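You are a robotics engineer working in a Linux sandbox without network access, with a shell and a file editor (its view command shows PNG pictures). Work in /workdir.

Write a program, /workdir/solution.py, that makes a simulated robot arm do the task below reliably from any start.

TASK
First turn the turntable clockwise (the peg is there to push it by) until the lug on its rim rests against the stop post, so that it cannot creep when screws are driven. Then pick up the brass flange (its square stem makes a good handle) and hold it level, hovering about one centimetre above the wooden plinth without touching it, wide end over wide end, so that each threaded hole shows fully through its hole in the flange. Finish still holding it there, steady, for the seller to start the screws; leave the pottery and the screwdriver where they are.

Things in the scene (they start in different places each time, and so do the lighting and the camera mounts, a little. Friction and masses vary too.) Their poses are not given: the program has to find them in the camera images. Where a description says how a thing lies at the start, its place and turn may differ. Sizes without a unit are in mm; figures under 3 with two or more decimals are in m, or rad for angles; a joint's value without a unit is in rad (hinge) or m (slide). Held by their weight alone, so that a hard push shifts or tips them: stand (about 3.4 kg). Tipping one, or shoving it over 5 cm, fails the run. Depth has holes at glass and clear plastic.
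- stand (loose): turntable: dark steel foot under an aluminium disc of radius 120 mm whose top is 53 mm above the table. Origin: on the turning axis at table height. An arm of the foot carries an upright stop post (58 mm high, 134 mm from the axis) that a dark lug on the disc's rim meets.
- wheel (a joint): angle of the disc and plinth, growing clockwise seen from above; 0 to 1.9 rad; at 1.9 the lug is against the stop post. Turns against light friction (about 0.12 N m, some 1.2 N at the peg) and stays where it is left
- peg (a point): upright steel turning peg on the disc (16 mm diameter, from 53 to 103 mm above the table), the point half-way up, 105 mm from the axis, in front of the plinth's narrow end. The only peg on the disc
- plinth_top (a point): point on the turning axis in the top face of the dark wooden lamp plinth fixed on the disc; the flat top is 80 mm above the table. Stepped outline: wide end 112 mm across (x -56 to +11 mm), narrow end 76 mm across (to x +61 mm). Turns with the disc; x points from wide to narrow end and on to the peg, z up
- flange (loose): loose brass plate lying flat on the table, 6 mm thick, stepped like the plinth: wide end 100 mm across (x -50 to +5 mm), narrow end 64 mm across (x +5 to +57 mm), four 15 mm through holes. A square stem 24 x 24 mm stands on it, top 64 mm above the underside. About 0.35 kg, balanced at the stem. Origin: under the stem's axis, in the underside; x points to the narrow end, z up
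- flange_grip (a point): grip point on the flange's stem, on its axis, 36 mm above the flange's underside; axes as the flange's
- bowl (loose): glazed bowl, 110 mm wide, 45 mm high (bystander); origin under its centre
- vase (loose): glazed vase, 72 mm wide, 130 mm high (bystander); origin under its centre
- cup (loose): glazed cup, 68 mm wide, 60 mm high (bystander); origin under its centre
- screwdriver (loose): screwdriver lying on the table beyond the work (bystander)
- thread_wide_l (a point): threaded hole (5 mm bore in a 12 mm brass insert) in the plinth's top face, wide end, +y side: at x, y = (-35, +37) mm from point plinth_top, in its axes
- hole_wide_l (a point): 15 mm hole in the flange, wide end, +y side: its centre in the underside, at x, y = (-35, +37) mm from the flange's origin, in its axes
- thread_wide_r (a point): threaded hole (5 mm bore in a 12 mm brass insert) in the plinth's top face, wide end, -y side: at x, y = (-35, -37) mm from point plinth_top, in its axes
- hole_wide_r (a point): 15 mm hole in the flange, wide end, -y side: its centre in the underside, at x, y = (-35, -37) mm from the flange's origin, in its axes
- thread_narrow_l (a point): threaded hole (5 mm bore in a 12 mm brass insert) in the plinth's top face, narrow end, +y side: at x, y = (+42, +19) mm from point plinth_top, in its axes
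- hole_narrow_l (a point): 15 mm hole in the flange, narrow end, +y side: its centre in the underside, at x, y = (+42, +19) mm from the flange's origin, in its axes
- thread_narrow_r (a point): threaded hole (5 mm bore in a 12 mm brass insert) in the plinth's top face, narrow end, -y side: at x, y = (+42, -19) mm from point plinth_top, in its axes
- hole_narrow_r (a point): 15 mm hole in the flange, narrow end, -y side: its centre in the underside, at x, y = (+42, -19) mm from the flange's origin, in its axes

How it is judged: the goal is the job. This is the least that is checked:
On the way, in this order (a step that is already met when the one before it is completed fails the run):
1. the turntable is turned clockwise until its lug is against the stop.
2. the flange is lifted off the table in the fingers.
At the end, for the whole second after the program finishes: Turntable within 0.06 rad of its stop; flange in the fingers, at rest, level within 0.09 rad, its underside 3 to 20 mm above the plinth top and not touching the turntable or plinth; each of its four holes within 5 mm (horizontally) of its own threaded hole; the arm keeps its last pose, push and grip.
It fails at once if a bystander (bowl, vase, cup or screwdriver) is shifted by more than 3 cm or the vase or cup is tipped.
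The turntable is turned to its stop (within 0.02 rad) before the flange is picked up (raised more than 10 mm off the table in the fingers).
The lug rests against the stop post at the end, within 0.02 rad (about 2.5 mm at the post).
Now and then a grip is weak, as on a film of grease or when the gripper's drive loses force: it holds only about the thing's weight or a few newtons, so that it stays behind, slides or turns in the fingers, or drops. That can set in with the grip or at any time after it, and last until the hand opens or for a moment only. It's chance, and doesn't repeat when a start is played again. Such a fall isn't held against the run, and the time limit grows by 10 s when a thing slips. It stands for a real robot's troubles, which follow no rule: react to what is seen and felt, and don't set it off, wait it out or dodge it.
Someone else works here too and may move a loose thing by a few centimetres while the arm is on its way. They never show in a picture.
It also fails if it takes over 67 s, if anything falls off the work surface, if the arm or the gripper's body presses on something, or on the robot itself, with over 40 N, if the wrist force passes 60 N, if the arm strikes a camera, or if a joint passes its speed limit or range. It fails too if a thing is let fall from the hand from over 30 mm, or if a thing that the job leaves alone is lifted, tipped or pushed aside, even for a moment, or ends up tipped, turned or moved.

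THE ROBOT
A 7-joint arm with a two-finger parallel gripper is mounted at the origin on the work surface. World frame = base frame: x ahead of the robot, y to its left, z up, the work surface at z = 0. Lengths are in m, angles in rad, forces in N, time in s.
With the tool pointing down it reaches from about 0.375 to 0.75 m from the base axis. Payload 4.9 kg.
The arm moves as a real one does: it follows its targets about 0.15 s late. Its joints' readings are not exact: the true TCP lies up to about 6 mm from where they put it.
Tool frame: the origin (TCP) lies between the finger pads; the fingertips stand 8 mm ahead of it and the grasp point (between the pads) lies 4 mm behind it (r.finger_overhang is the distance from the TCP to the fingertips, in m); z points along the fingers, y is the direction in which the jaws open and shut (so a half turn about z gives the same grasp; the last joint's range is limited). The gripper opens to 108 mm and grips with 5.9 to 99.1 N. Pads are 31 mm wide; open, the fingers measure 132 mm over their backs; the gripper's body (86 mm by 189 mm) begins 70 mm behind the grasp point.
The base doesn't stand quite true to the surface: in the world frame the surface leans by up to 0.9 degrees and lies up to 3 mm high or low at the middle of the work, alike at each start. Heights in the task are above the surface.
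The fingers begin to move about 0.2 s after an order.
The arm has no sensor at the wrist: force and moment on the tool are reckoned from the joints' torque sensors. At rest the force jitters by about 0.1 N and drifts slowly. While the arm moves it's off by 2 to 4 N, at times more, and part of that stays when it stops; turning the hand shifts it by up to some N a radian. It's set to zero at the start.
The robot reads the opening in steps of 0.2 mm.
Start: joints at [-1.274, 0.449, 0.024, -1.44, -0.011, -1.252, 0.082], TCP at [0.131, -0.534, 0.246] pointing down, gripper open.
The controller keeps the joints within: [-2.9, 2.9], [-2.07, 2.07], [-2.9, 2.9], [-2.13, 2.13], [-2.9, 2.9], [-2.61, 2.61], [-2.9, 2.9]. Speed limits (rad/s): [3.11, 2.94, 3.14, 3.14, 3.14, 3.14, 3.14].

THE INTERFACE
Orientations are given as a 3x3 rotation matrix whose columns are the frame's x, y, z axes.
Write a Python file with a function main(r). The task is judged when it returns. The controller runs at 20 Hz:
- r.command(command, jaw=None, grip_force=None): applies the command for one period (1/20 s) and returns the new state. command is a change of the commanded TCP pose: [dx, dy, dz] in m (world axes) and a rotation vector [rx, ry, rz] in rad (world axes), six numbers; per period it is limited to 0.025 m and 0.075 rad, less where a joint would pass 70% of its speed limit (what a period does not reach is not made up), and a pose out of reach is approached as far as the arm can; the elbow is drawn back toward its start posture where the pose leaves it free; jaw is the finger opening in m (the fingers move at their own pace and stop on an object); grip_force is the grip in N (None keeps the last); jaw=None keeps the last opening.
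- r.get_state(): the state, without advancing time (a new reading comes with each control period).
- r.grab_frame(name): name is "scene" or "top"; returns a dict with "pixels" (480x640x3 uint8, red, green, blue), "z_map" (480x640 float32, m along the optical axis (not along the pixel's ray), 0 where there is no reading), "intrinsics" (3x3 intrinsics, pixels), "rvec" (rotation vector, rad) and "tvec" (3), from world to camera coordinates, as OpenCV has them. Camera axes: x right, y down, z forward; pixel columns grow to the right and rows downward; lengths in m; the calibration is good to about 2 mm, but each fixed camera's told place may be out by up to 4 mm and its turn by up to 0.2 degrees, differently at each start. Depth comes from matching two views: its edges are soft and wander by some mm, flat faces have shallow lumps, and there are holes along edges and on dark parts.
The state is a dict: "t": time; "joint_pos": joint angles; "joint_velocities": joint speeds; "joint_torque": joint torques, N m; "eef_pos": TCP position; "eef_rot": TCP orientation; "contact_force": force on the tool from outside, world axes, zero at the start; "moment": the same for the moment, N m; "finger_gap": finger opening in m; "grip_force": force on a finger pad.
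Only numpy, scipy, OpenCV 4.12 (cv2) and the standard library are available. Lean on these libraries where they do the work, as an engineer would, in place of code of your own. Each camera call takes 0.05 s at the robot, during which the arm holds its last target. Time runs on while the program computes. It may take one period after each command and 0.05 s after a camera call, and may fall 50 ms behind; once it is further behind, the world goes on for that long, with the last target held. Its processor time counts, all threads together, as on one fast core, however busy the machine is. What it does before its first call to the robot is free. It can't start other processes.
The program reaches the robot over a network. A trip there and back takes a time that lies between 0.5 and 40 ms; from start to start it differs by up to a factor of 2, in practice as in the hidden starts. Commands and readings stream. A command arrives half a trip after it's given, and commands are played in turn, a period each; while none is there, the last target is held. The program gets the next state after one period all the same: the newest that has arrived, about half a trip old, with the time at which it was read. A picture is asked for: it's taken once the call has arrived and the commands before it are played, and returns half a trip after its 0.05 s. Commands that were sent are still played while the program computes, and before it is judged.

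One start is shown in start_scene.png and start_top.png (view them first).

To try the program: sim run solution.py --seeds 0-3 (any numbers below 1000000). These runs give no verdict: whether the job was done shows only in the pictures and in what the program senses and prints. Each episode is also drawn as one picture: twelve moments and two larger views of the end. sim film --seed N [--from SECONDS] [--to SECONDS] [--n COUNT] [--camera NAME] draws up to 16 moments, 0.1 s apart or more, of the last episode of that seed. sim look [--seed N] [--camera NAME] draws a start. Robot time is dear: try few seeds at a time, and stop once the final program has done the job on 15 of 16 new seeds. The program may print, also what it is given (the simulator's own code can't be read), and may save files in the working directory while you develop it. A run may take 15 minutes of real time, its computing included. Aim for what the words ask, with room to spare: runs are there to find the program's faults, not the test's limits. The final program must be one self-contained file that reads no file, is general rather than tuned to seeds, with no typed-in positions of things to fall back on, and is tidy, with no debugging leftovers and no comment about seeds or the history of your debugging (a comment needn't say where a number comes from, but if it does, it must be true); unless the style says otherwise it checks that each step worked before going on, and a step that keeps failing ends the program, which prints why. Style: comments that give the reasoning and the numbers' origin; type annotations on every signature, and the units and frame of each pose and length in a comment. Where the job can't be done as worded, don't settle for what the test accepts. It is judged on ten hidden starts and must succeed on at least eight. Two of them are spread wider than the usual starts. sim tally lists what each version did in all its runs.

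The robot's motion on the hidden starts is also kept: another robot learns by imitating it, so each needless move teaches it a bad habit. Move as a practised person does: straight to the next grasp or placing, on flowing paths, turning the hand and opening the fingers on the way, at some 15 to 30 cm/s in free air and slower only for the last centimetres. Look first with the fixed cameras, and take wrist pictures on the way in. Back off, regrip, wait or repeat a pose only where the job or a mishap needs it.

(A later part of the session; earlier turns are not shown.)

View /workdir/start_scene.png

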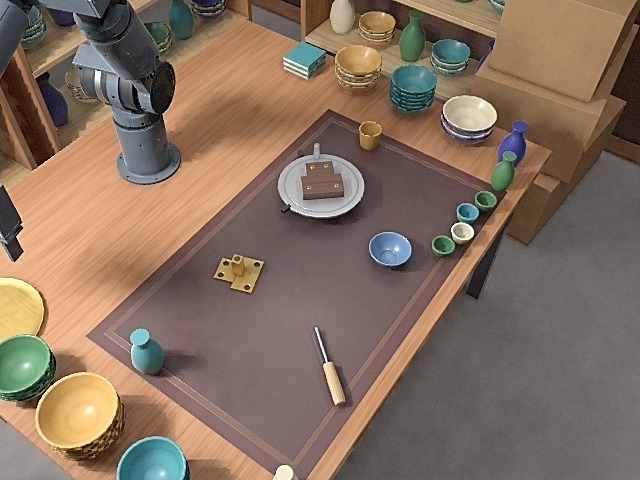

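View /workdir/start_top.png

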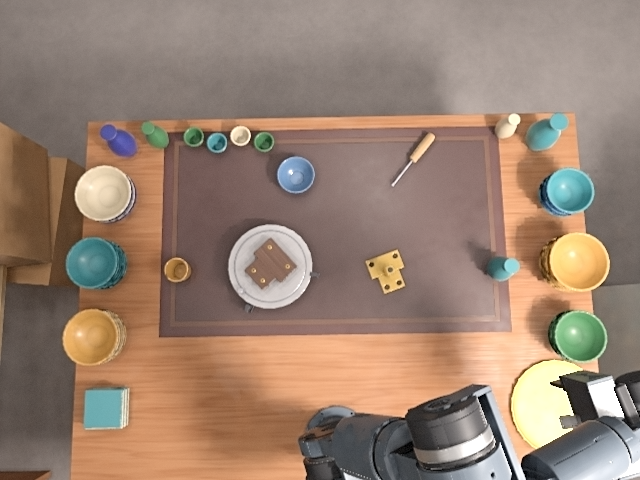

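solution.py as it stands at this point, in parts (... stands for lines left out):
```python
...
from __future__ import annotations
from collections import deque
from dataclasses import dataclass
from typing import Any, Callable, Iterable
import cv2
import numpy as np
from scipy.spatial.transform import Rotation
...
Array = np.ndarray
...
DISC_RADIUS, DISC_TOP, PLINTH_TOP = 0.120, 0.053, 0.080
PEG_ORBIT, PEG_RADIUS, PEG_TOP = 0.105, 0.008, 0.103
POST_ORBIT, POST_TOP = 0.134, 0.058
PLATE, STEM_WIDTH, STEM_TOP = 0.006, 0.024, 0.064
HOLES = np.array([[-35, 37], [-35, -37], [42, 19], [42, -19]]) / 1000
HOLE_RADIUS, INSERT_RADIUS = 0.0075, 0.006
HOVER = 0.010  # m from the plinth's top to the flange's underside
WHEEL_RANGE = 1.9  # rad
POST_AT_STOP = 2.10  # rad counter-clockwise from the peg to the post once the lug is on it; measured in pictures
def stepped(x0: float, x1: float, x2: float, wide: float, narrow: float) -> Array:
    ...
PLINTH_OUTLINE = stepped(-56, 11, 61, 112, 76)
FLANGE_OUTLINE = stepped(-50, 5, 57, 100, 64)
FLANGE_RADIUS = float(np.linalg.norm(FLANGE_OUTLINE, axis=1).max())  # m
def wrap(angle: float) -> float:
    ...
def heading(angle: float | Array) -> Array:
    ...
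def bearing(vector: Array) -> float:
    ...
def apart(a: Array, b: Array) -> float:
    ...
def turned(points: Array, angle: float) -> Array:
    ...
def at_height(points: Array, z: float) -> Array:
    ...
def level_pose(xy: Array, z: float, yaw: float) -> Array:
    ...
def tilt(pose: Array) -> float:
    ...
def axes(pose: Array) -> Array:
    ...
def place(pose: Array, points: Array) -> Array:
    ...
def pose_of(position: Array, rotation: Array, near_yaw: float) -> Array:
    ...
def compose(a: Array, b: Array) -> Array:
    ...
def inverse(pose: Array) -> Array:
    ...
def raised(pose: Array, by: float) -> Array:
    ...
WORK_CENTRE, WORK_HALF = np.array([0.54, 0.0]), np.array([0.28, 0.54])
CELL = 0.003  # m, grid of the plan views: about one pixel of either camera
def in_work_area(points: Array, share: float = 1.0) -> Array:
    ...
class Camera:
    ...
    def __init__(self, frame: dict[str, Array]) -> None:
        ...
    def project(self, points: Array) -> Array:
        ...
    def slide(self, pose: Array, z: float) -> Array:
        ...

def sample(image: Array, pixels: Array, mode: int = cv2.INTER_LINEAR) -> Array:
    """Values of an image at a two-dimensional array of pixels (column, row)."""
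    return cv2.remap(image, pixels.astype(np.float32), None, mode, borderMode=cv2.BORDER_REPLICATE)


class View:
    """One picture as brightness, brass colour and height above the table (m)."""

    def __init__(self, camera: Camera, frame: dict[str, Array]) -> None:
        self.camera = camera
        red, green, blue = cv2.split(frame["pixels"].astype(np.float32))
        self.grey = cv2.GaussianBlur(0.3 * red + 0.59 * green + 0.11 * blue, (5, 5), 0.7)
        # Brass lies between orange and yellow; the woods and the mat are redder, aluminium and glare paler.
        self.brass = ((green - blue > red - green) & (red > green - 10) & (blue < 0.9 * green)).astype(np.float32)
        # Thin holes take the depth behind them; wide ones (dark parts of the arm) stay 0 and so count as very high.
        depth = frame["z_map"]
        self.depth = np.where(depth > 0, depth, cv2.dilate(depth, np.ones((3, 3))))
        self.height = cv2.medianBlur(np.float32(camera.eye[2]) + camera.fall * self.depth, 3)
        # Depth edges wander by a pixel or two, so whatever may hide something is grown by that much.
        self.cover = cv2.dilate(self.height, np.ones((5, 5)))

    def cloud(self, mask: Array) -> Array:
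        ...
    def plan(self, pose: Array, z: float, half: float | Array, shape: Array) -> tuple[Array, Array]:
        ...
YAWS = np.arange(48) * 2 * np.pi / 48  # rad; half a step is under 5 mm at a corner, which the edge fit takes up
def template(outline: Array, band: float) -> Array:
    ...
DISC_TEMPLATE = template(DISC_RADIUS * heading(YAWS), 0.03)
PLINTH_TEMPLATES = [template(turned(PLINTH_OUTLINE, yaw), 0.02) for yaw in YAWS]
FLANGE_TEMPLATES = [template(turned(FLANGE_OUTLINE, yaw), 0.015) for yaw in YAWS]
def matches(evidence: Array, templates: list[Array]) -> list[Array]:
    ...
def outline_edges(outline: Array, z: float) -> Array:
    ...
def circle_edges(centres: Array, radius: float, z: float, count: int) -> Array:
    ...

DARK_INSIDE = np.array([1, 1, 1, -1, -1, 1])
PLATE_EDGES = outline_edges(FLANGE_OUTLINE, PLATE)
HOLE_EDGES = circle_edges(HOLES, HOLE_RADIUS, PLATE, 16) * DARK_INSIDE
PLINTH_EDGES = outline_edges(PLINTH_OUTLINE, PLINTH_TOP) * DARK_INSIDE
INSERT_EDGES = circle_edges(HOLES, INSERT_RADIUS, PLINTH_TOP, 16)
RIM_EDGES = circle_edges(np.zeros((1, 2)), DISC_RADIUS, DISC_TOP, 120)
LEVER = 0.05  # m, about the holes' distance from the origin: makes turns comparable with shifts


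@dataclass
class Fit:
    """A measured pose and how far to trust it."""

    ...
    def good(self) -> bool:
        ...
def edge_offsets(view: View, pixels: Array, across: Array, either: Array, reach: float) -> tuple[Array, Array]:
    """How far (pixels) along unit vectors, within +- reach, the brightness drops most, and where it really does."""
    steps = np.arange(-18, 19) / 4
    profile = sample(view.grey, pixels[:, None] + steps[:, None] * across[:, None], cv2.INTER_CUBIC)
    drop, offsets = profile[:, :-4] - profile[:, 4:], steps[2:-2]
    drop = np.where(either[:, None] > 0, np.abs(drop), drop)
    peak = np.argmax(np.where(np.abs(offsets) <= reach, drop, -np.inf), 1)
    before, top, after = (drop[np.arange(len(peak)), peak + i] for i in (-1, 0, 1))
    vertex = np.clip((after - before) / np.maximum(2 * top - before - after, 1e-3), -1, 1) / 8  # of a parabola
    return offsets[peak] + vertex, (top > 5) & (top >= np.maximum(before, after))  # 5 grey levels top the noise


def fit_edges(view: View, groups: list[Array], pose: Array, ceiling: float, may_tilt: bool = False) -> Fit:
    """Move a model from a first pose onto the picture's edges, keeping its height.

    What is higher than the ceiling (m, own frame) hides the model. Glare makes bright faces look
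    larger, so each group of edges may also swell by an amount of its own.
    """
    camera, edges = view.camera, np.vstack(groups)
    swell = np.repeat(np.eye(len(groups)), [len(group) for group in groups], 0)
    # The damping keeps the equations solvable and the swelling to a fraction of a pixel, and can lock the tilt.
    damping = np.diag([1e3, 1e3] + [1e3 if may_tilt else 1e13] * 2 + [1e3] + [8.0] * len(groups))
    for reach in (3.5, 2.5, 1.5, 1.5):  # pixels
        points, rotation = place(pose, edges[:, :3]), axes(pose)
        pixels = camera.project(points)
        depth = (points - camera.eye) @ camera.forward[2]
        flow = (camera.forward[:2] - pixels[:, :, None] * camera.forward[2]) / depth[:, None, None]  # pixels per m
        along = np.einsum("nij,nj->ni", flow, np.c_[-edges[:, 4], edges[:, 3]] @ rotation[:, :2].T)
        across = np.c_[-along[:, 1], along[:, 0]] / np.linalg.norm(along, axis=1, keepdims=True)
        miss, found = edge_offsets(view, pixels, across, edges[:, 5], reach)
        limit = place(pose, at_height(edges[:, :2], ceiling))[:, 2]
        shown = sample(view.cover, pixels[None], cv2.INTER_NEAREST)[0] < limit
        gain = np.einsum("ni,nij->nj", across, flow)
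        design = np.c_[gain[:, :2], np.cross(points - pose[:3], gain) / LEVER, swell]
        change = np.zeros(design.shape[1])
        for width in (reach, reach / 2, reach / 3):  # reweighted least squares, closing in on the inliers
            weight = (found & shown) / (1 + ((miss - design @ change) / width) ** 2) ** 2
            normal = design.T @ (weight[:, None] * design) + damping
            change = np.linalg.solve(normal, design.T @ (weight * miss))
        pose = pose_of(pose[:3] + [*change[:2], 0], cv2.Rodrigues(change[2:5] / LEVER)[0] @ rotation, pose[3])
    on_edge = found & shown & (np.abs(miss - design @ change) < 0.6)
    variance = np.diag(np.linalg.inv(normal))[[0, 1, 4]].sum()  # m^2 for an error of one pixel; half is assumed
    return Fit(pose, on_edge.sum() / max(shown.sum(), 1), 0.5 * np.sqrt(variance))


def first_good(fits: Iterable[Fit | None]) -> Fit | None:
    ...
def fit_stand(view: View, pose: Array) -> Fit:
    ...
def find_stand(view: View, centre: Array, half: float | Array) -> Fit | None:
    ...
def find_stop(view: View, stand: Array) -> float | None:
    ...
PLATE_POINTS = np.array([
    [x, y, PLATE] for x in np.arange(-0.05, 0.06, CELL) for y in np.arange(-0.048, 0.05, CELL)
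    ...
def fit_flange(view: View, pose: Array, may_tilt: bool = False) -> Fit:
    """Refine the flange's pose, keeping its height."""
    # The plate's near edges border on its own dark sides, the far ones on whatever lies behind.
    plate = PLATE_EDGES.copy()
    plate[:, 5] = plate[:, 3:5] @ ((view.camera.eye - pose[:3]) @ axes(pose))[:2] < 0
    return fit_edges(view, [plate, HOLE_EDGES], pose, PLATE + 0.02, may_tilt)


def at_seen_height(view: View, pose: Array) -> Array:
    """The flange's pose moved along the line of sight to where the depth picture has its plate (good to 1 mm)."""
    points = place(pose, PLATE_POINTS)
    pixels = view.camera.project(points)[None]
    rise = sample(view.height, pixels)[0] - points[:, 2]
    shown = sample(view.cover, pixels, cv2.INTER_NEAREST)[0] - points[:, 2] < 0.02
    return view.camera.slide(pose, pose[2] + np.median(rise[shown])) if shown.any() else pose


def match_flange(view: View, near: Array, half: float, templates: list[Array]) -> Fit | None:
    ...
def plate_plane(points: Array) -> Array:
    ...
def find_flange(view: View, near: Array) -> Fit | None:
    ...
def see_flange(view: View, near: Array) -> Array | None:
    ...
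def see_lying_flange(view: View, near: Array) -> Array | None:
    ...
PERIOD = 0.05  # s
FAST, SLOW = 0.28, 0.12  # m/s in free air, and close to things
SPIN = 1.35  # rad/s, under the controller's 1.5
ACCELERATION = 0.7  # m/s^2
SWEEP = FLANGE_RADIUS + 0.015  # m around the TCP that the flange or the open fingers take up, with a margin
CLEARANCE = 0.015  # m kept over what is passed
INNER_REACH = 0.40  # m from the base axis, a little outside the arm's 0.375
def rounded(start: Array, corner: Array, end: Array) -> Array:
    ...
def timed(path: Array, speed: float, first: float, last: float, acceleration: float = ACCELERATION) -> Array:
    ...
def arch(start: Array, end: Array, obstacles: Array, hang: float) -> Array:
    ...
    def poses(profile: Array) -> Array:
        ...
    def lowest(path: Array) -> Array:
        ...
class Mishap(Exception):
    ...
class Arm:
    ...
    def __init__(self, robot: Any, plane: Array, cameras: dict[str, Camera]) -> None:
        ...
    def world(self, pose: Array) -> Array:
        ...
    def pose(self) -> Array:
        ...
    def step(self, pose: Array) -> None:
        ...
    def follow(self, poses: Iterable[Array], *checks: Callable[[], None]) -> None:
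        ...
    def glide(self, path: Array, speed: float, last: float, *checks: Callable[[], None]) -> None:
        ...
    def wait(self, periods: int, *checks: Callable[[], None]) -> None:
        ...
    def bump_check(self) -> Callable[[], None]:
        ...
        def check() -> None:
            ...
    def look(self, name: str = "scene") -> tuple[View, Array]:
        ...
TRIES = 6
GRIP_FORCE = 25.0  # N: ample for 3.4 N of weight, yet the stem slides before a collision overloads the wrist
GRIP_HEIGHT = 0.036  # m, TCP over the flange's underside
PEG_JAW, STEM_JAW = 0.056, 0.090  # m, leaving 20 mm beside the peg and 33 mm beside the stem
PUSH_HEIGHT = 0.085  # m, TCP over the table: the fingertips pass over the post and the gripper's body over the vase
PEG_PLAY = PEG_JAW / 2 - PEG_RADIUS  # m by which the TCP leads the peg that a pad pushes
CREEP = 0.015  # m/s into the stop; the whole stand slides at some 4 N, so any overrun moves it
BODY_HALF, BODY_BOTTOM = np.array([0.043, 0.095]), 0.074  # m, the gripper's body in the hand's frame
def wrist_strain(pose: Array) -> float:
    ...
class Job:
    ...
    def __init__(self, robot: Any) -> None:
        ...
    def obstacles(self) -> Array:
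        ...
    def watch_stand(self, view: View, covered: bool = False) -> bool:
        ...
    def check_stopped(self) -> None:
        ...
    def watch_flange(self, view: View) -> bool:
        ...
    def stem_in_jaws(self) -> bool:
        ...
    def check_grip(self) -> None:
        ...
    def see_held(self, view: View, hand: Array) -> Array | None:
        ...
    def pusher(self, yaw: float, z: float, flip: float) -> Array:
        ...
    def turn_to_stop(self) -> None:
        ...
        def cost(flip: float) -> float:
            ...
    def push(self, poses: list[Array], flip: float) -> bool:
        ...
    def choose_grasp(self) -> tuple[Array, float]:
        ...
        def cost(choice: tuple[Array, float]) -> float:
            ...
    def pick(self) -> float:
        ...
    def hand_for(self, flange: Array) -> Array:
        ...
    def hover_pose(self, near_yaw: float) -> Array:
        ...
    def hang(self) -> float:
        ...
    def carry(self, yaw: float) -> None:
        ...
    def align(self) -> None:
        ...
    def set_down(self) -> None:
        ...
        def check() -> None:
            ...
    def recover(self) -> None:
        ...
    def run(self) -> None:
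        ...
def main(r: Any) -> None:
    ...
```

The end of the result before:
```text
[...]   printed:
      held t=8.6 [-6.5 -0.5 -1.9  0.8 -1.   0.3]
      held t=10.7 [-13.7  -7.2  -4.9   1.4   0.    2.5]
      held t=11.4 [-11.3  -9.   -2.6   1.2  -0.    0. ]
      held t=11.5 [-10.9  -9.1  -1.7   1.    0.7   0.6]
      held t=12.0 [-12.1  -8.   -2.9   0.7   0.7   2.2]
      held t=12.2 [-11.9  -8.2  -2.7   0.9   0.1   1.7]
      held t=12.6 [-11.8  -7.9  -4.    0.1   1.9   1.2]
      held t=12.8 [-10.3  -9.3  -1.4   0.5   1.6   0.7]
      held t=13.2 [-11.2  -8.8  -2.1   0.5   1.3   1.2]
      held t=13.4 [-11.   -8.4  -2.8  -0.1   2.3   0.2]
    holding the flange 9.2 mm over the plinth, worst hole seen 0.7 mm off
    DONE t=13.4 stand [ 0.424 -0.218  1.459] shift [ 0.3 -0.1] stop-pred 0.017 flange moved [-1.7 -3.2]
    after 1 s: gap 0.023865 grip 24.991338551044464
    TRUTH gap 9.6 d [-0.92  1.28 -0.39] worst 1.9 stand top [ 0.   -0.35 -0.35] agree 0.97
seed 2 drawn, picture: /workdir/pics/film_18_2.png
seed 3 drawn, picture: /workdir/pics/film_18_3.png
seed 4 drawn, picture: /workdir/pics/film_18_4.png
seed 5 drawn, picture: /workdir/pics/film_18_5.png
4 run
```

```bash
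cd /workdir; ls -la data | grep -E ' (k|r)'; cat > dev/salv.py <<'E'
import pickle,glob,numpy as np
for fn in glob.glob('data/k*.pkl'):
    u=pickle._Unpickler(open(fn,'rb'))
    try: u.load()
    except Exception as e:
        items=[x for st in u.metastack+[u.stack] for x in st]
        fr=[x for x in items if isinstance(x,tuple) and len(x)==4 and x[1] in('top','scene')]
        log=[x for x in items if isinstance(x,list) and len(x)>50][0]
        s={40196:2,268881:3,240836:4}[int(fn[6:-4])]
        print(s,len(log),[x[0] for x in fr]);pickle.dump((log,fr),open(f'data/r{s}.pkl','wb'))
E
python3 dev/salv.py && rm data/k*.pkl
cat > dev/t7.py <<'E'
import sys,time,pickle; sys.path.insert(0,'dev'); sys.path.insert(0,'.')
from solution import *
import solution
np.set_printoptions(precision=1,suppress=True,linewidth=220)
U=np.array([1e3,1e3,1e3,57.3,57.3,57.3])
def held(names):
  for nm in names:
    log,frames=pickle.load(open(f'data/{nm}.pkl','rb'));C={n:Camera(f) for t,n,f,s in frames[:2]}
    for tag,n,f,s in frames:
        if n=='scene' and tag in('align','hover','final','carry','gate3') and s['eef_pos'][2]>.11:
            yield nm,tag,View(C[n],f),f,s
if __name__=='__main__':
  ims=[];cnt={}
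  for nm,tag,v,f,s in held(['r2','r3','r4','r5','ex0','ex1']):
    k=(nm,tag in('carry','gate3'));cnt[k]=cnt.get(k,0)+1
    if cnt[k]>1: continue
    near=level_pose(s['eef_pos'],s['eef_pos'][2]-.038,0)
    rise,brass=v.plan(near,PLATE,.02,FLANGE_TEMPLATES[0]);g=compose(near,matches((2*brass*(rise>-.02)-1)*(rise<.015),FLANGE_TEMPLATES)[0])
    p=at_seen_height(v,fit_flange(v,g).pose);a=fit_flange(v,p);b=fit_flange(v,p,True);print(nm,tag,a.pose*U,a.agree,b.pose*U,b.agree)
    px=v.camera.project(place(a.pose,np.vstack([PLATE_EDGES,HOLE_EDGES])[::2,:3]));u,w=px.mean(0).astype(int);h=30;k=8
    im=cv2.resize(f['pixels'][w-h:w+h,u-h:u+h,::-1],None,fx=k,fy=k,interpolation=cv2.INTER_CUBIC)
    for q in px: cv2.circle(im,tuple(np.round((q-[u-h,w-h]+.5)*k-.5).astype(int)),1,(255,0,0),-1)
    ims.append(im)
  while len(ims)%4: ims.append(ims[0]*0)
  cv2.imwrite('pics/z.png',np.vstack([np.hstack(ims[i:i+4]) for i in range(0,len(ims),4)]))
E
python3 dev/t7.py
```

View /workdir/pics/z.png

```text
-rw-r--r-- 1 agent agent 67108864 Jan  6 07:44 k240836.pkl
-rw-r--r-- 1 agent agent 67108864 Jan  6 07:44 k268881.pkl
-rw-r--r-- 1 agent agent 67108864 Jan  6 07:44 k40196.pkl
-rw-r--r-- 1 agent agent 38955976 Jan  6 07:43 r5.pkl
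4 533 ['__init__', '__init__', 'turn_to_stop', 'turn_to_stop', 'pick', 'pick', 'carry', 'carry', 'align', 'set_down', 'recover', 'pick', 'pick', 'carry', 'set_down', 'recover', 'pick', 'carry', 'set_down', 'recover', 'pick', 'carry', 'set_down', 'recover', 'pick', 'carry', 'set_down', 'recover', 'pick', 'carry', 'set_down']
2 473 ['__init__', '__init__', 'turn_to_stop', 'turn_to_stop', 'pick', 'pick', 'carry', 'carry', 'align', 'set_down', 'recover', 'pick', 'carry', 'set_down', 'recover', 'pick', 'carry', 'set_down', 'recover', 'pick', 'carry', 'carry', 'align', 'set_down', 'recover', 'pick', 'carry', 'set_down', 'recover', 'pick', 'carry']
3 449 ['__init__', '__init__', 'turn_to_stop', 'turn_to_stop', 'pick', 'pick', 'carry', 'carry', 'set_down', 'recover', 'pick', 'carry', 'set_down', 'recover', 'pick', 'carry', 'carry', 'align', 'set_down', 'recover', 'pick', 'carry', 'set_down', 'recover', 'pick', 'carry', 'set_down', 'recover', 'pick', 'carry', 'set_down']
r2 carry [501.3 154.4 131.5  21.3   0.   -0. ] 0.7103448275862069 [500.6 156.  131.5  20.7   3.1   1.1] 0.7272727272727273
r2 align [499.7 152.8  87.7  21.7   0.   -0. ] 0.7291666666666666 [499.5 154.3  87.7  20.1   3.1  -1.9] 0.8333333333333334
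r3 carry [ 573.2 -187.4  130.2   42.7    0.     0. ] 0.5611510791366906 [ 572.9 -186.7  130.2   41.5    3.5    0.9] 0.6115107913669064
r3 align [ 575.7 -198.5   86.4   44.4    0.     0. ] 0.62 [ 576.  -198.4   86.4   44.2    3.7    1.6] 0.7133333333333334
r4 carry [559.8 186.7 128.8  23.1  -0.    0. ] 0.6225165562913907 [559.7 186.9 128.8  23.3   0.3   0.4] 0.6225165562913907
r4 align [561.7 201.9  88.2  20.3   0.   -0. ] 0.6258064516129033 [562.5 202.   88.2  19.2   3.9  -0.2] 0.7207792207792207
r5 carry [ 413.3 -217.4  128.1   27.5    0.     0. ] 0.6377952755905512 [ 412.4 -217.3  128.1   28.5    0.1    2.6] 0.6904761904761905
r5 align [ 426.4 -220.9   87.6   29.7    0.     0. ] 0.7580645161290323 [ 425.9 -220.1   87.6   29.1    2.     1.9] 0.7967479674796748
ex0 gate3 [545.2  98.3 105.5   8.9   0.    0. ] 0.6159420289855072 [544.2  99.6 105.5   9.4   2.3   2.2] 0.6376811594202898
ex0 hover [546.7  96.4  89.4   8.4   0.   -0. ] 0.7194244604316546 [546.9  97.1  89.4   7.5   1.5  -0.5] 0.7318840579710145
ex1 gate3 [539.  -66.5 102.3  53.    0.    0. ] 0.76 [538.2 -65.8 102.3  53.1   1.6   1.3] 0.7933333333333333
ex1 hover [539.  -67.6  85.8  53.3   0.   -0. ] 0.7987012987012987 [539.1 -67.2  85.8  52.9   1.   -0.4] 0.8580645161290322
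```

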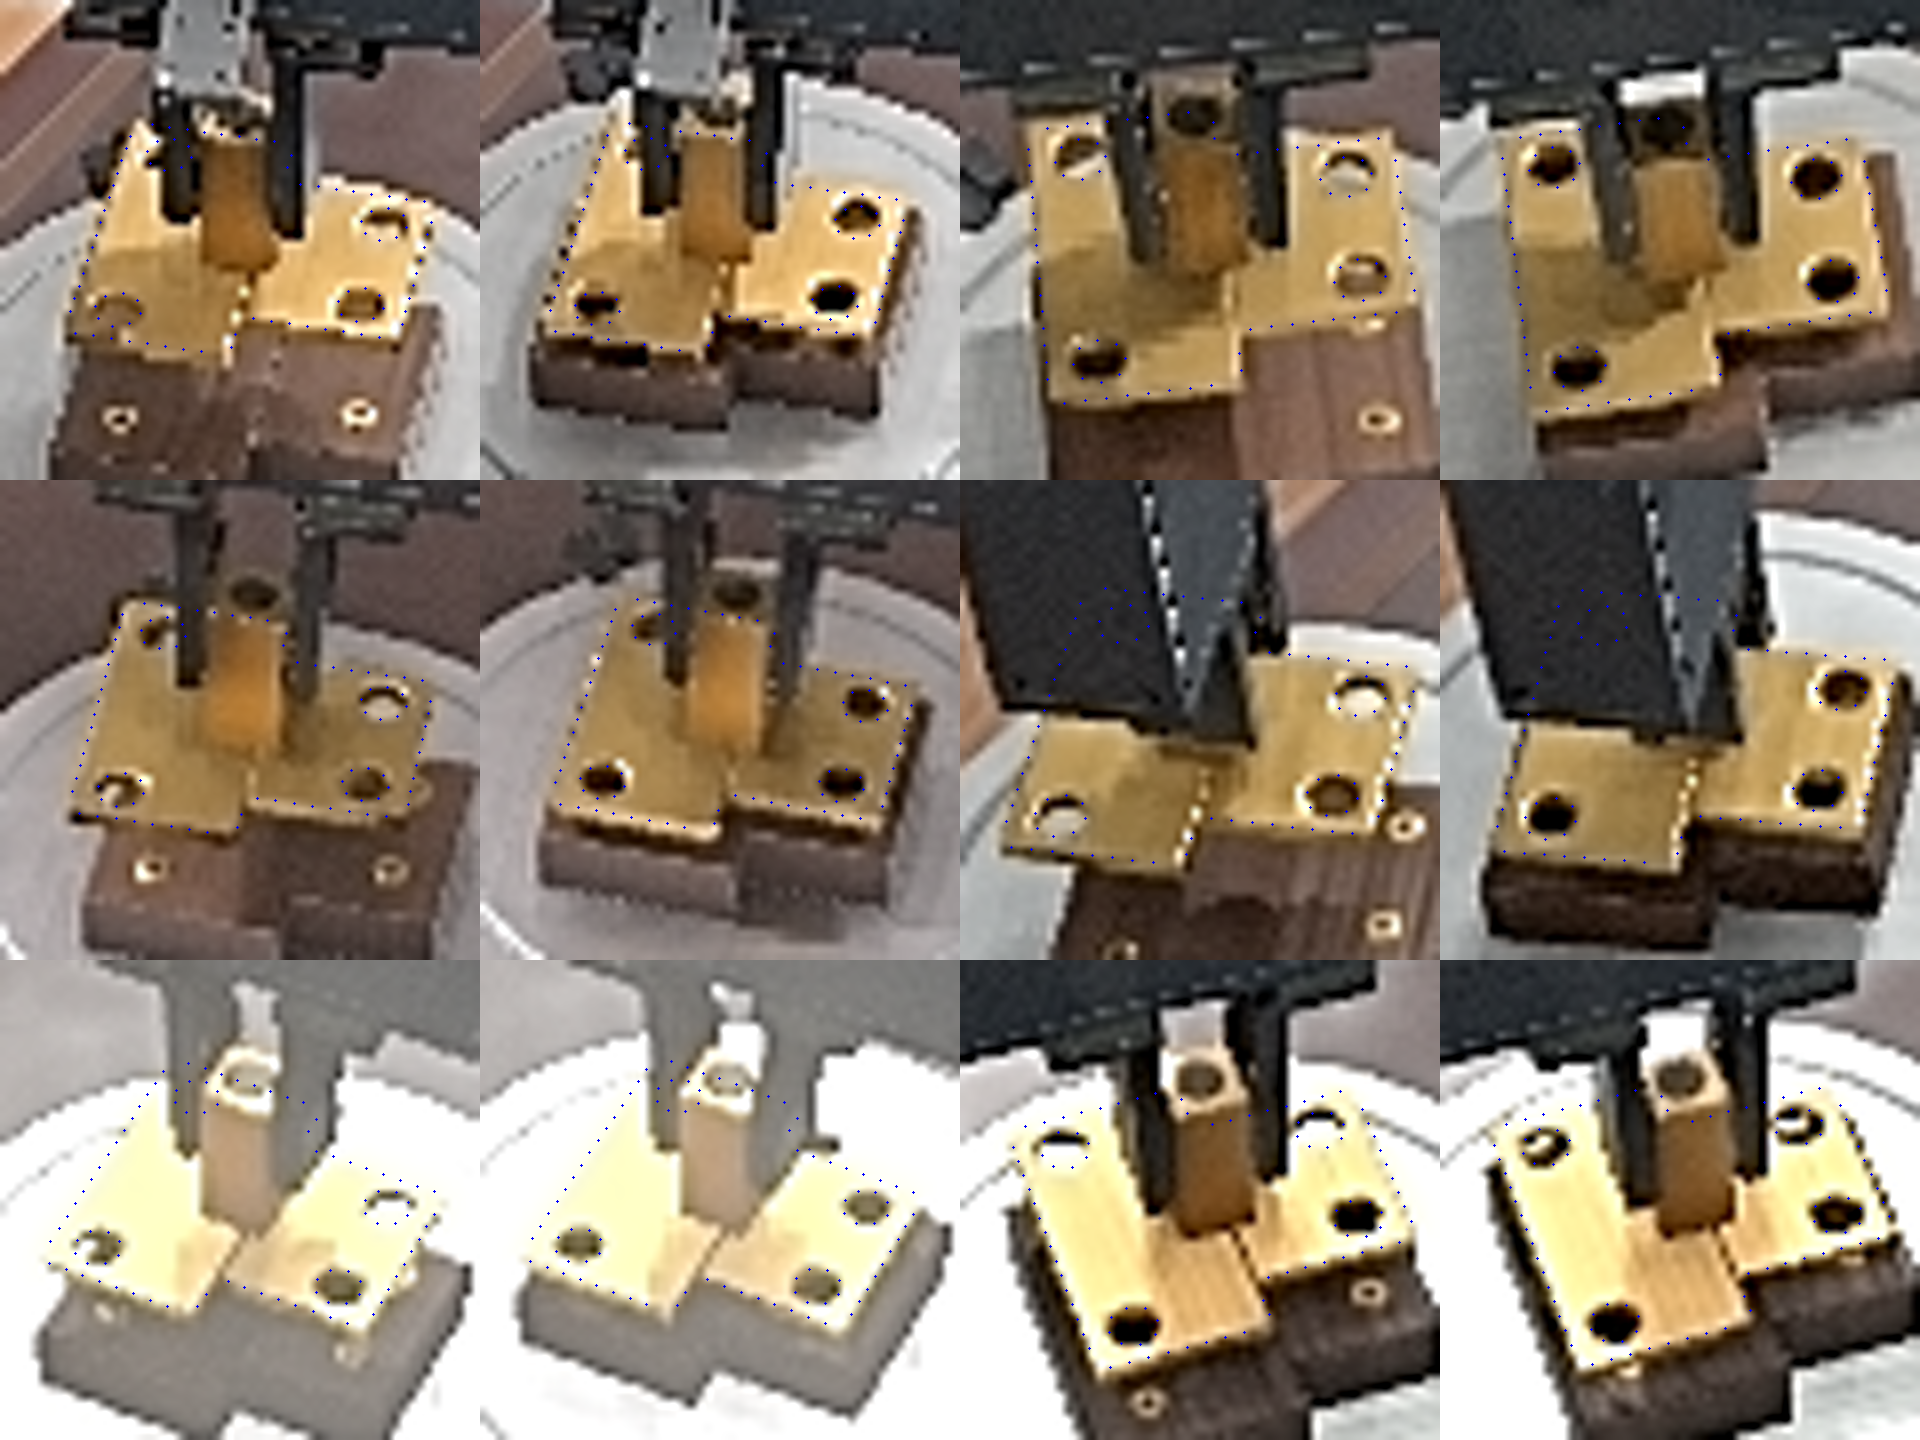

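```bash
cd /workdir; python3 - <<'E'
s=open('solution.py').read()
def rep(a,b,cnt=1):
    global s
    assert s.count(a)>=1,a
    s=s.replace(a,b)
rep('''        red, green, blue = cv2.split(frame["pixels"].astype(np.float32))
        self.grey = cv2.GaussianBlur(0.3 * red + 0.59 * green + 0.11 * blue, (5, 5), 0.7)
''','''        colour = frame["pixels"].astype(np.float32)
        self.colour = cv2.GaussianBlur(colour, (5, 5), 0.7)
        red, green, blue = cv2.split(colour)
''')
rep('"""One picture as brightness, brass colour and height above the table (m)."""','"""One picture as smoothed colour, a mask of brass and height above the table (m)."""')
rep('''        self.depth = np.where(depth > 0, depth, cv2.dilate(depth, np.ones((3, 3))))
        self.height = cv2.medianBlur(np.float32(camera.eye[2]) + camera.fall * self.depth, 3)''','''        depth = np.where(depth > 0, depth, cv2.dilate(depth, np.ones((3, 3))))
        self.height = cv2.medianBlur(np.float32(camera.eye[2]) + camera.fall * depth, 3)''')
rep("sample(view.grey, pixels","sample(view.colour, pixels")
rep("    drop = np.where(either[:, None] > 0, np.abs(drop), drop)\n","    drop = np.where(either[:, None] > 0, np.linalg.norm(drop, axis=2) / np.sqrt(3), drop @ [0.3, 0.59, 0.11])\n")
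a=s.index("def fit_edges");b=s.index("    for reach in (3.5")
s=s[:a]+'''def fit_edges(view: View, groups: list[Array], pose: Array, ceiling: float, may_tilt: bool = False,
              sides: Array | None = None) -> Fit:
    """Move a model from a first pose onto the picture's edges, keeping its height.

    What is higher than the ceiling (m, own frame) hides the model. Glare makes bright faces look
    larger, so each group of edges may also swell by an amount of its own. Each column of sides
    marks the edges of one upright face, which may show together up to that far (m) higher or lower.
    """
    camera, edges = view.camera, np.vstack(groups)
    swell = np.repeat(np.eye(len(groups)), [len(group) for group in groups], 0)
    sides = np.zeros((len(edges), 0)) if sides is None else sides
    # The damping keeps the equations solvable and the swelling to a fraction of a pixel, and can lock the tilt.
    damping = np.diag([1e3, 1e3] + [1e3 if may_tilt else 1e13] * 2 + [1e3] + [SW] * len(groups) + [SD] * sides.shape[1])
'''+s[b:]
rep("/ LEVER, swell]","/ LEVER, swell, sides * (gain @ rotation[:, 2:])]")
a=s.index("    # The plate's near edges border");b=s.index("def at_seen_height")
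s=s[:a]+'''    edges = np.vstack([PLATE_EDGES, HOLE_EDGES])
    in_hole = np.arange(len(edges)) >= len(PLATE_EDGES)
    # Where the plate's side or a hole's wall faces the camera, the picture's edge lies at its top if it is
    # dark (over the mat) and at its foot if it is lit (over the disc). Only the other edges are sure.
    facing = edges[:, 3:5] @ ((view.camera.eye - pose[:3]) @ axes(pose))[:2] > 0
    edges[facing, 2] = PLATE / 2
    edges[:, 5] = ~facing & ~in_hole
    faces = np.c_[in_hole, ~in_hole[:, None] & (np.abs(edges[:, 3:5]) > 0.5)] & facing[:, None]
    return fit_edges(view, [edges[~in_hole], edges[in_hole]], pose, PLATE + 0.02, may_tilt, faces * PLATE / 2)


'''+s[b:]
rep("LEVER = 0.05","SW,SD=20.,.5\nLEVER = 0.05")
open('solution.py','w').write(s)
E
cat > dev/t8.py <<'E'
from t7 import *
# truth: flange minus stand (mm) from the top camera after set-down, and true gap
def depth_tilt(v,p):
    pts=place(p,PLATE_POINTS);px=v.camera.project(pts)[None];r=sample(v.height,px)[0]-pts[:,2];ok=sample(v.cover,px,0)[0]-pts[:,2]<.02
    ray=pts-v.camera.eye;q=(pts+ray*(r/ray[:,2])[:,None])[ok];A=at_height(pts[ok,:2]-p[:2],1.);w=np.ones(len(A))
    for _ in range(3):
        c=np.linalg.lstsq(A*w[:,None],r[ok]*w,rcond=None)[0];w=1/np.sqrt(1+((r[ok]-A@c)/.004)**2)
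    return np.degrees([c[1],-c[0]])
D=[]
for nm,tag,v,f,s in held(['r2','r3','r4','r5','ex0','ex1']):
    near=level_pose(s['eef_pos'],s['eef_pos'][2]-.038,0)
    rise,brass=v.plan(near,PLATE,.02,FLANGE_TEMPLATES[0]);g=compose(near,matches((2*brass*(rise>-.02)-1)*(rise<.015),FLANGE_TEMPLATES)[0])
    D.append((nm,tag,v,s,g))
def run(show):
  T=[];Td=[]
  for nm,tag,v,s,g in D:
    p=at_seen_height(v,fit_flange(v,g).pose);a=fit_flange(v,p);b=fit_flange(v,p,True);T.append(b.pose[4:]*57.3);Td.append(depth_tilt(v,a.pose))
    zt={'ex0':.090,'ex1':.0885,'r5':.0896}.get(nm,.09)
    if show: print(nm,tag,a.pose[:4]*U[:4],'%.2f %.2f'%(a.agree,a.spread*1e3),'tilted',b.pose[3:]*57.3,'%.2f %.2f'%(b.agree,b.spread*1e3),'depth',Td[-1],v.camera.slide(a.pose,zt)[:2]*1e3)
  T=np.array(T);Td=np.array(Td);print(solution.SW,solution.SD,T.mean(0),T.std(0),np.linalg.norm(T,axis=1).max(),'| depth',Td.mean(0),Td.std(0),np.linalg.norm(Td,axis=1).max(),np.linalg.norm(T+Td,axis=1).max()/2)
run(1)
for solution.SW in(5,20,100):
    for solution.SD in(.1,1,3): run(0)
E
python3 dev/t8.py
```

```text
r2 carry [499.8 157.3 131.6  21.2] 0.70 0.74 tilted [20.6  2.3  1.3] 0.76 0.82 depth [-7.3  0.2] [475.7 191.7]
r2 align [498.3 155.5  87.7  21.5] 0.86 0.68 tilted [20.3  1.3 -1.8] 0.92 0.92 depth [ 0.9 -0.7] [499.6 153.7]
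r2 carry [499.9 158.9  96.2  21.8] 0.85 0.68 tilted [20.5  1.9 -0.9] 0.81 0.90 depth [-1.9  3.4] [496.4 163.9]
r2 carry [498.3 162.3  96.3  22.1] 0.75 0.72 tilted [20.8  2.7 -0.3] 0.75 1.02 depth [-3.   2.1] [494.8 167.4]
r2 carry [498.8 162.   96.9  22.2] 0.76 0.73 tilted [20.8  2.4 -0.8] 0.77 0.99 depth [-3.9 -0.1] [494.9 167.6]
r2 carry [498.7 162.3 112.6  22. ] 0.79 0.74 tilted [18.1 16.3  5.7] 0.77 1.05 depth [-4.3  3.1] [485.8 180.7]
r2 align [496.6 160.   86.6  20.8] 0.87 0.67 tilted [19.6  1.5 -1.4] 0.89 0.81 depth [ 1.3 -1.5] [498.5 157.2]
r2 carry [498.4 162.1  96.7  21.1] 0.73 0.77 tilted [19.2  3.9 -0.6] 0.72 1.01 depth [-2.7  3.3] [494.6 167.5]
r2 carry [498.1 163.5  95.   21.6] 0.75 0.71 tilted [19.9  4.  -0.2] 0.75 1.05 depth [-1.5  1.8] [495.3 167.5]
r3 carry [ 572.4 -186.6  130.3   42.7] 0.57 0.61 tilted [41.8  2.3  0.9] 0.66 0.73 depth [-6. -3.] [ 551.6 -164.5]
r3 carry [ 566.1 -199.7   95.1   46.4] 0.54 0.67 tilted [44.3  4.3 -1.4] 0.59 0.72 depth [-9.1 -4.4] [ 563.6 -197.1]
r3 carry [ 570.2 -202.8   95.7   45.2] 0.64 0.57 tilted [44.3  2.2  0.2] 0.65 0.68 depth [-6.1 -0.7] [ 567.3 -199.8]
r3 carry [ 570.5 -202.8  111.5   46. ] 0.58 0.61 tilted [45.5  2.5  2.7] 0.62 0.78 depth [-10.1  -5.5] [ 559.6 -191.5]
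r3 align [ 575.3 -197.9   86.4   44.5] 0.73 0.53 tilted [44.   1.9  0.3] 0.74 0.62 depth [-4.7  3. ] [ 577.1 -199.8]
r3 carry [ 571.1 -202.1   95.4   44.6] 0.72 0.53 tilted [44.   1.4 -0.4] 0.76 0.63 depth [-5.8  0.7] [ 568.4 -199.3]
r3 carry [ 570.  -202.2   96.1   45.2] 0.64 0.57 tilted [44.3  2.7 -0.3] 0.67 0.68 depth [-6.2 -0.8] [ 567. -199.]
r3 carry [ 569.2 -201.1   94.3   46. ] 0.54 0.61 tilted [45.1  4.1  0.3] 0.63 0.68 depth [-8.9 -2.1] [ 567.  -198.9]
r4 carry [559.5 187.4 128.8  22.8] 0.61 0.74 tilted [23.1 -0.3  0.7] 0.60 0.86 depth [-5.7 -0.5] [539.  220.2]
r4 align [561.5 203.2  88.3  20.4] 0.85 0.61 tilted [19.8  0.8 -0.5] 0.88 0.71 depth [-3.3  0.6] [562.4 201.8]
r4 carry [556.7 190.4  97.7  20.7] 0.81 0.68 tilted [20.6  1.5  1.1] 0.86 0.81 depth [-6.3 -0.5] [552.7 196.7]
r4 carry [550.9 204.4  95.8  21.4] 0.73 0.73 tilted [21.2  2.5  2.1] 0.79 0.90 depth [-5.  -0.3] [547.9 209.3]
r4 carry [540.  205.9  95.7 126.6] 0.30 0.94 tilted [126.8  -2.   -1.6] 0.32 1.18 depth [-0.4  1.7] [537.  210.7]
r4 carry [550.2 202.4  96.3  22.9] 0.75 0.71 tilted [23.   1.6  1.4] 0.76 0.81 depth [-5.9 -1.6] [546.9 207.7]
r4 carry [549.4 203.   95.8  24.2] 0.73 0.69 tilted [24.9  0.5  1.4] 0.71 0.75 depth [-6.5 -1.7] [546.4 207.8]
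r5 carry [ 413.  -216.8  128.1   27.3] 0.65 0.70 tilted [26.5 16.6 13.2] 0.61 1.54 depth [-1.7  0.1] [ 388.3 -196.6]
r5 align [ 426.  -219.4   87.6   29.1] 0.85 0.61 tilted [29.7 -0.3  1.5] 0.85 0.99 depth [-0.7 -0.9] [ 427.2 -220.4]
r5 align [ 426.2 -220.2   88.8   29.2] 0.84 0.61 tilted [29.6 -0.4  0.6] 0.85 0.94 depth [-0.5 -0.3] [ 426.7 -220.6]
r5 align [ 425.3 -218.3   87.8   29.1] 0.85 0.59 tilted [29.8 -0.5  1.1] 0.87 0.95 depth [0.9 0.4] [ 426.4 -219.2]
r5 align [ 424.9 -218.2   88.1   29.2] 0.84 0.58 tilted [29.8 -0.7  0.8] 0.83 0.93 depth [-2.8 -3.1] [ 425.8 -219. ]
r5 align [ 424.4 -218.8   88.6   30. ] 0.94 0.52 tilted [30.1 -0.7 -0.9] 0.94 0.82 depth [-2.3 -0. ] [ 425.  -219.3]
r5 align [ 426.1 -220.1   91.3   30.2] 0.91 0.55 tilted [30.5 -1.  -0.7] 0.90 0.86 depth [-1.  -1.9] [ 425.1 -219.2]
r5 align [ 424.9 -218.    88.5   29.5] 0.88 0.59 tilted [30.4 -1.7 -0. ] 0.89 0.89 depth [0.2 1.3] [ 425.5 -218.6]
r5 align [ 424.3 -218.2   88.    29.7] 0.89 0.58 tilted [30.1 -1.2 -0.7] 0.90 0.90 depth [-2.1  0.2] [ 425.3 -219. ]
ex0 gate3 [545.9  98.7 105.6   8.7] 0.71 0.69 tilted [ 9.2 -1.8 -0.4] 0.67 1.00 depth [-0.2  2.2] [538.  110.5]
ex0 hover [546.8  97.1  89.5   8.3] 0.86 0.64 tilted [ 7.6 -0.1 -1.5] 0.88 0.93 depth [0.3 2.3] [547.   96.6]
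ex0 hover [550.9 101.   90.7   8.1] 0.89 0.64 tilted [ 7.5 -0.9 -1.8] 0.90 0.93 depth [1.  0.5] [550.6 101.5]
ex0 hover [549.7 100.9  89.5   7.6] 0.90 0.61 tilted [ 7.3 -1.  -1.5] 0.91 0.88 depth [ 0.1 -0.6] [550.  100.5]
ex0 final [549.8 101.6  88.7   7.8] 0.90 0.62 tilted [ 7.3 -0.4 -1.1] 0.91 0.89 depth [-1.5  2.4] [550.4 100.6]
ex0 final [550.  101.2  89.1   7.9] 0.89 0.62 tilted [ 7.6 -0.7 -1.1] 0.90 0.89 depth [0.8 0.4] [550.5 100.5]
ex0 final [550.  101.2  89.    7.8] 0.91 0.62 tilted [ 7.3 -0.4 -1.1] 0.91 0.91 depth [2.5 0.3] [550.5 100.5]
ex0 final [550.3 101.   89.4   7.7] 0.91 0.62 tilted [ 7.2 -1.  -1.6] 0.91 0.89 depth [2.3 1.6] [550.6 100.5]
ex1 gate3 [537.9 -65.6 102.3  53.2] 0.80 0.68 tilted [53.2  3.1  5.7] 0.83 0.68 depth [-4.7 -4.8] [530.6 -56.6]
ex1 hover [538.6 -66.9  85.8  53.3] 0.78 0.60 tilted [52.3 -0.2 -5.1] 0.87 0.59 depth [-0.  -1.3] [540.  -68.7]
ex1 hover [543.6 -66.7  86.4  53.6] 0.90 0.55 tilted [53.5  0.6  0.1] 0.91 0.60 depth [-0. -1.] [544.6 -68.1]
ex1 hover [543.4 -68.4  87.7  53.4] 0.92 0.56 tilted [53.3  0.4  0.3] 0.93 0.61 depth [ 0.5 -1.4] [543.8 -68.9]
ex1 final [543.  -67.2  86.   53.5] 0.93 0.54 tilted [53.5  0.6  0.4] 0.92 0.61 depth [-0.7 -1.4] [544.2 -68.7]
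ex1 final [543.4 -67.7  86.9  53.5] 0.92 0.55 tilted [53.5  0.5  0.4] 0.92 0.61 depth [-1.6 -2.4] [544.2 -68.7]
ex1 final [543.6 -68.   87.3  53.5] 0.93 0.55 tilted [53.5  0.6  0.5] 0.92 0.61 depth [-0.2 -1.2] [544.2 -68.7]
ex1 final [543.6 -68.   87.3  53.5] 0.92 0.55 tilted [53.5  0.5  0.4] 0.92 0.61 depth [-0.5 -1.9] [544.2 -68.8]
20.0 0.5 [1.5 0.3] [3.5 2.5] 21.192145161636002 | depth [-2.5 -0.3] [3.1 2. ] 11.518621631951858 9.9691622990327
5 0.1 [1.3 0.5] [3.6 2.4] 21.194311736554965 | depth [-2.5 -0.2] [3.2 2. ] 11.472579151751827 10.068642184743975
5 1 [1.8 0.5] [3.7 2.8] 21.879201110995403 | depth [-2.6 -0.3] [3.1 2. ] 11.497133170724464 10.136718990275924
5 3 [2.2 0.6] [3.7 2.7] 22.120989965133344 | depth [-2.6 -0.3] [3.1 2.2] 11.147328154765296 10.190296763125422
20 0.1 [1.2 0.3] [3.6 2.6] 21.737699121175567 | depth [-2.5 -0.2] [3.1 2. ] 11.207138908751547 10.439908560269144
20 1 [1.6 0.3] [3.5 2.5] 21.301305035014806 | depth [-2.6 -0.3] [3.1 2. ] 11.586932680854336 9.906009593808516
20 3 [2.  0.4] [3.6 2.6] 21.307536308733198 | depth [-2.6 -0.3] [3.1 2.2] 11.20466113130554 9.701037935055508
100 0.1 [ 0.8 -0.2] [2.8 2.2] 16.85958761333782 | depth [-2.5 -0.2] [3.1 2. ] 11.499423170680918 7.330486949334238
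100 1 [1.6 0.2] [3.5 2.6] 21.417608152565197 | depth [-2.6 -0.3] [3.1 2. ] 11.565376143365867 9.962848269116003
100 3 [2.  0.3] [3.6 2.6] 20.857873606146835 | depth [-2.6 -0.3] [3. 2.] 11.11922502009525 9.444191437716382
```

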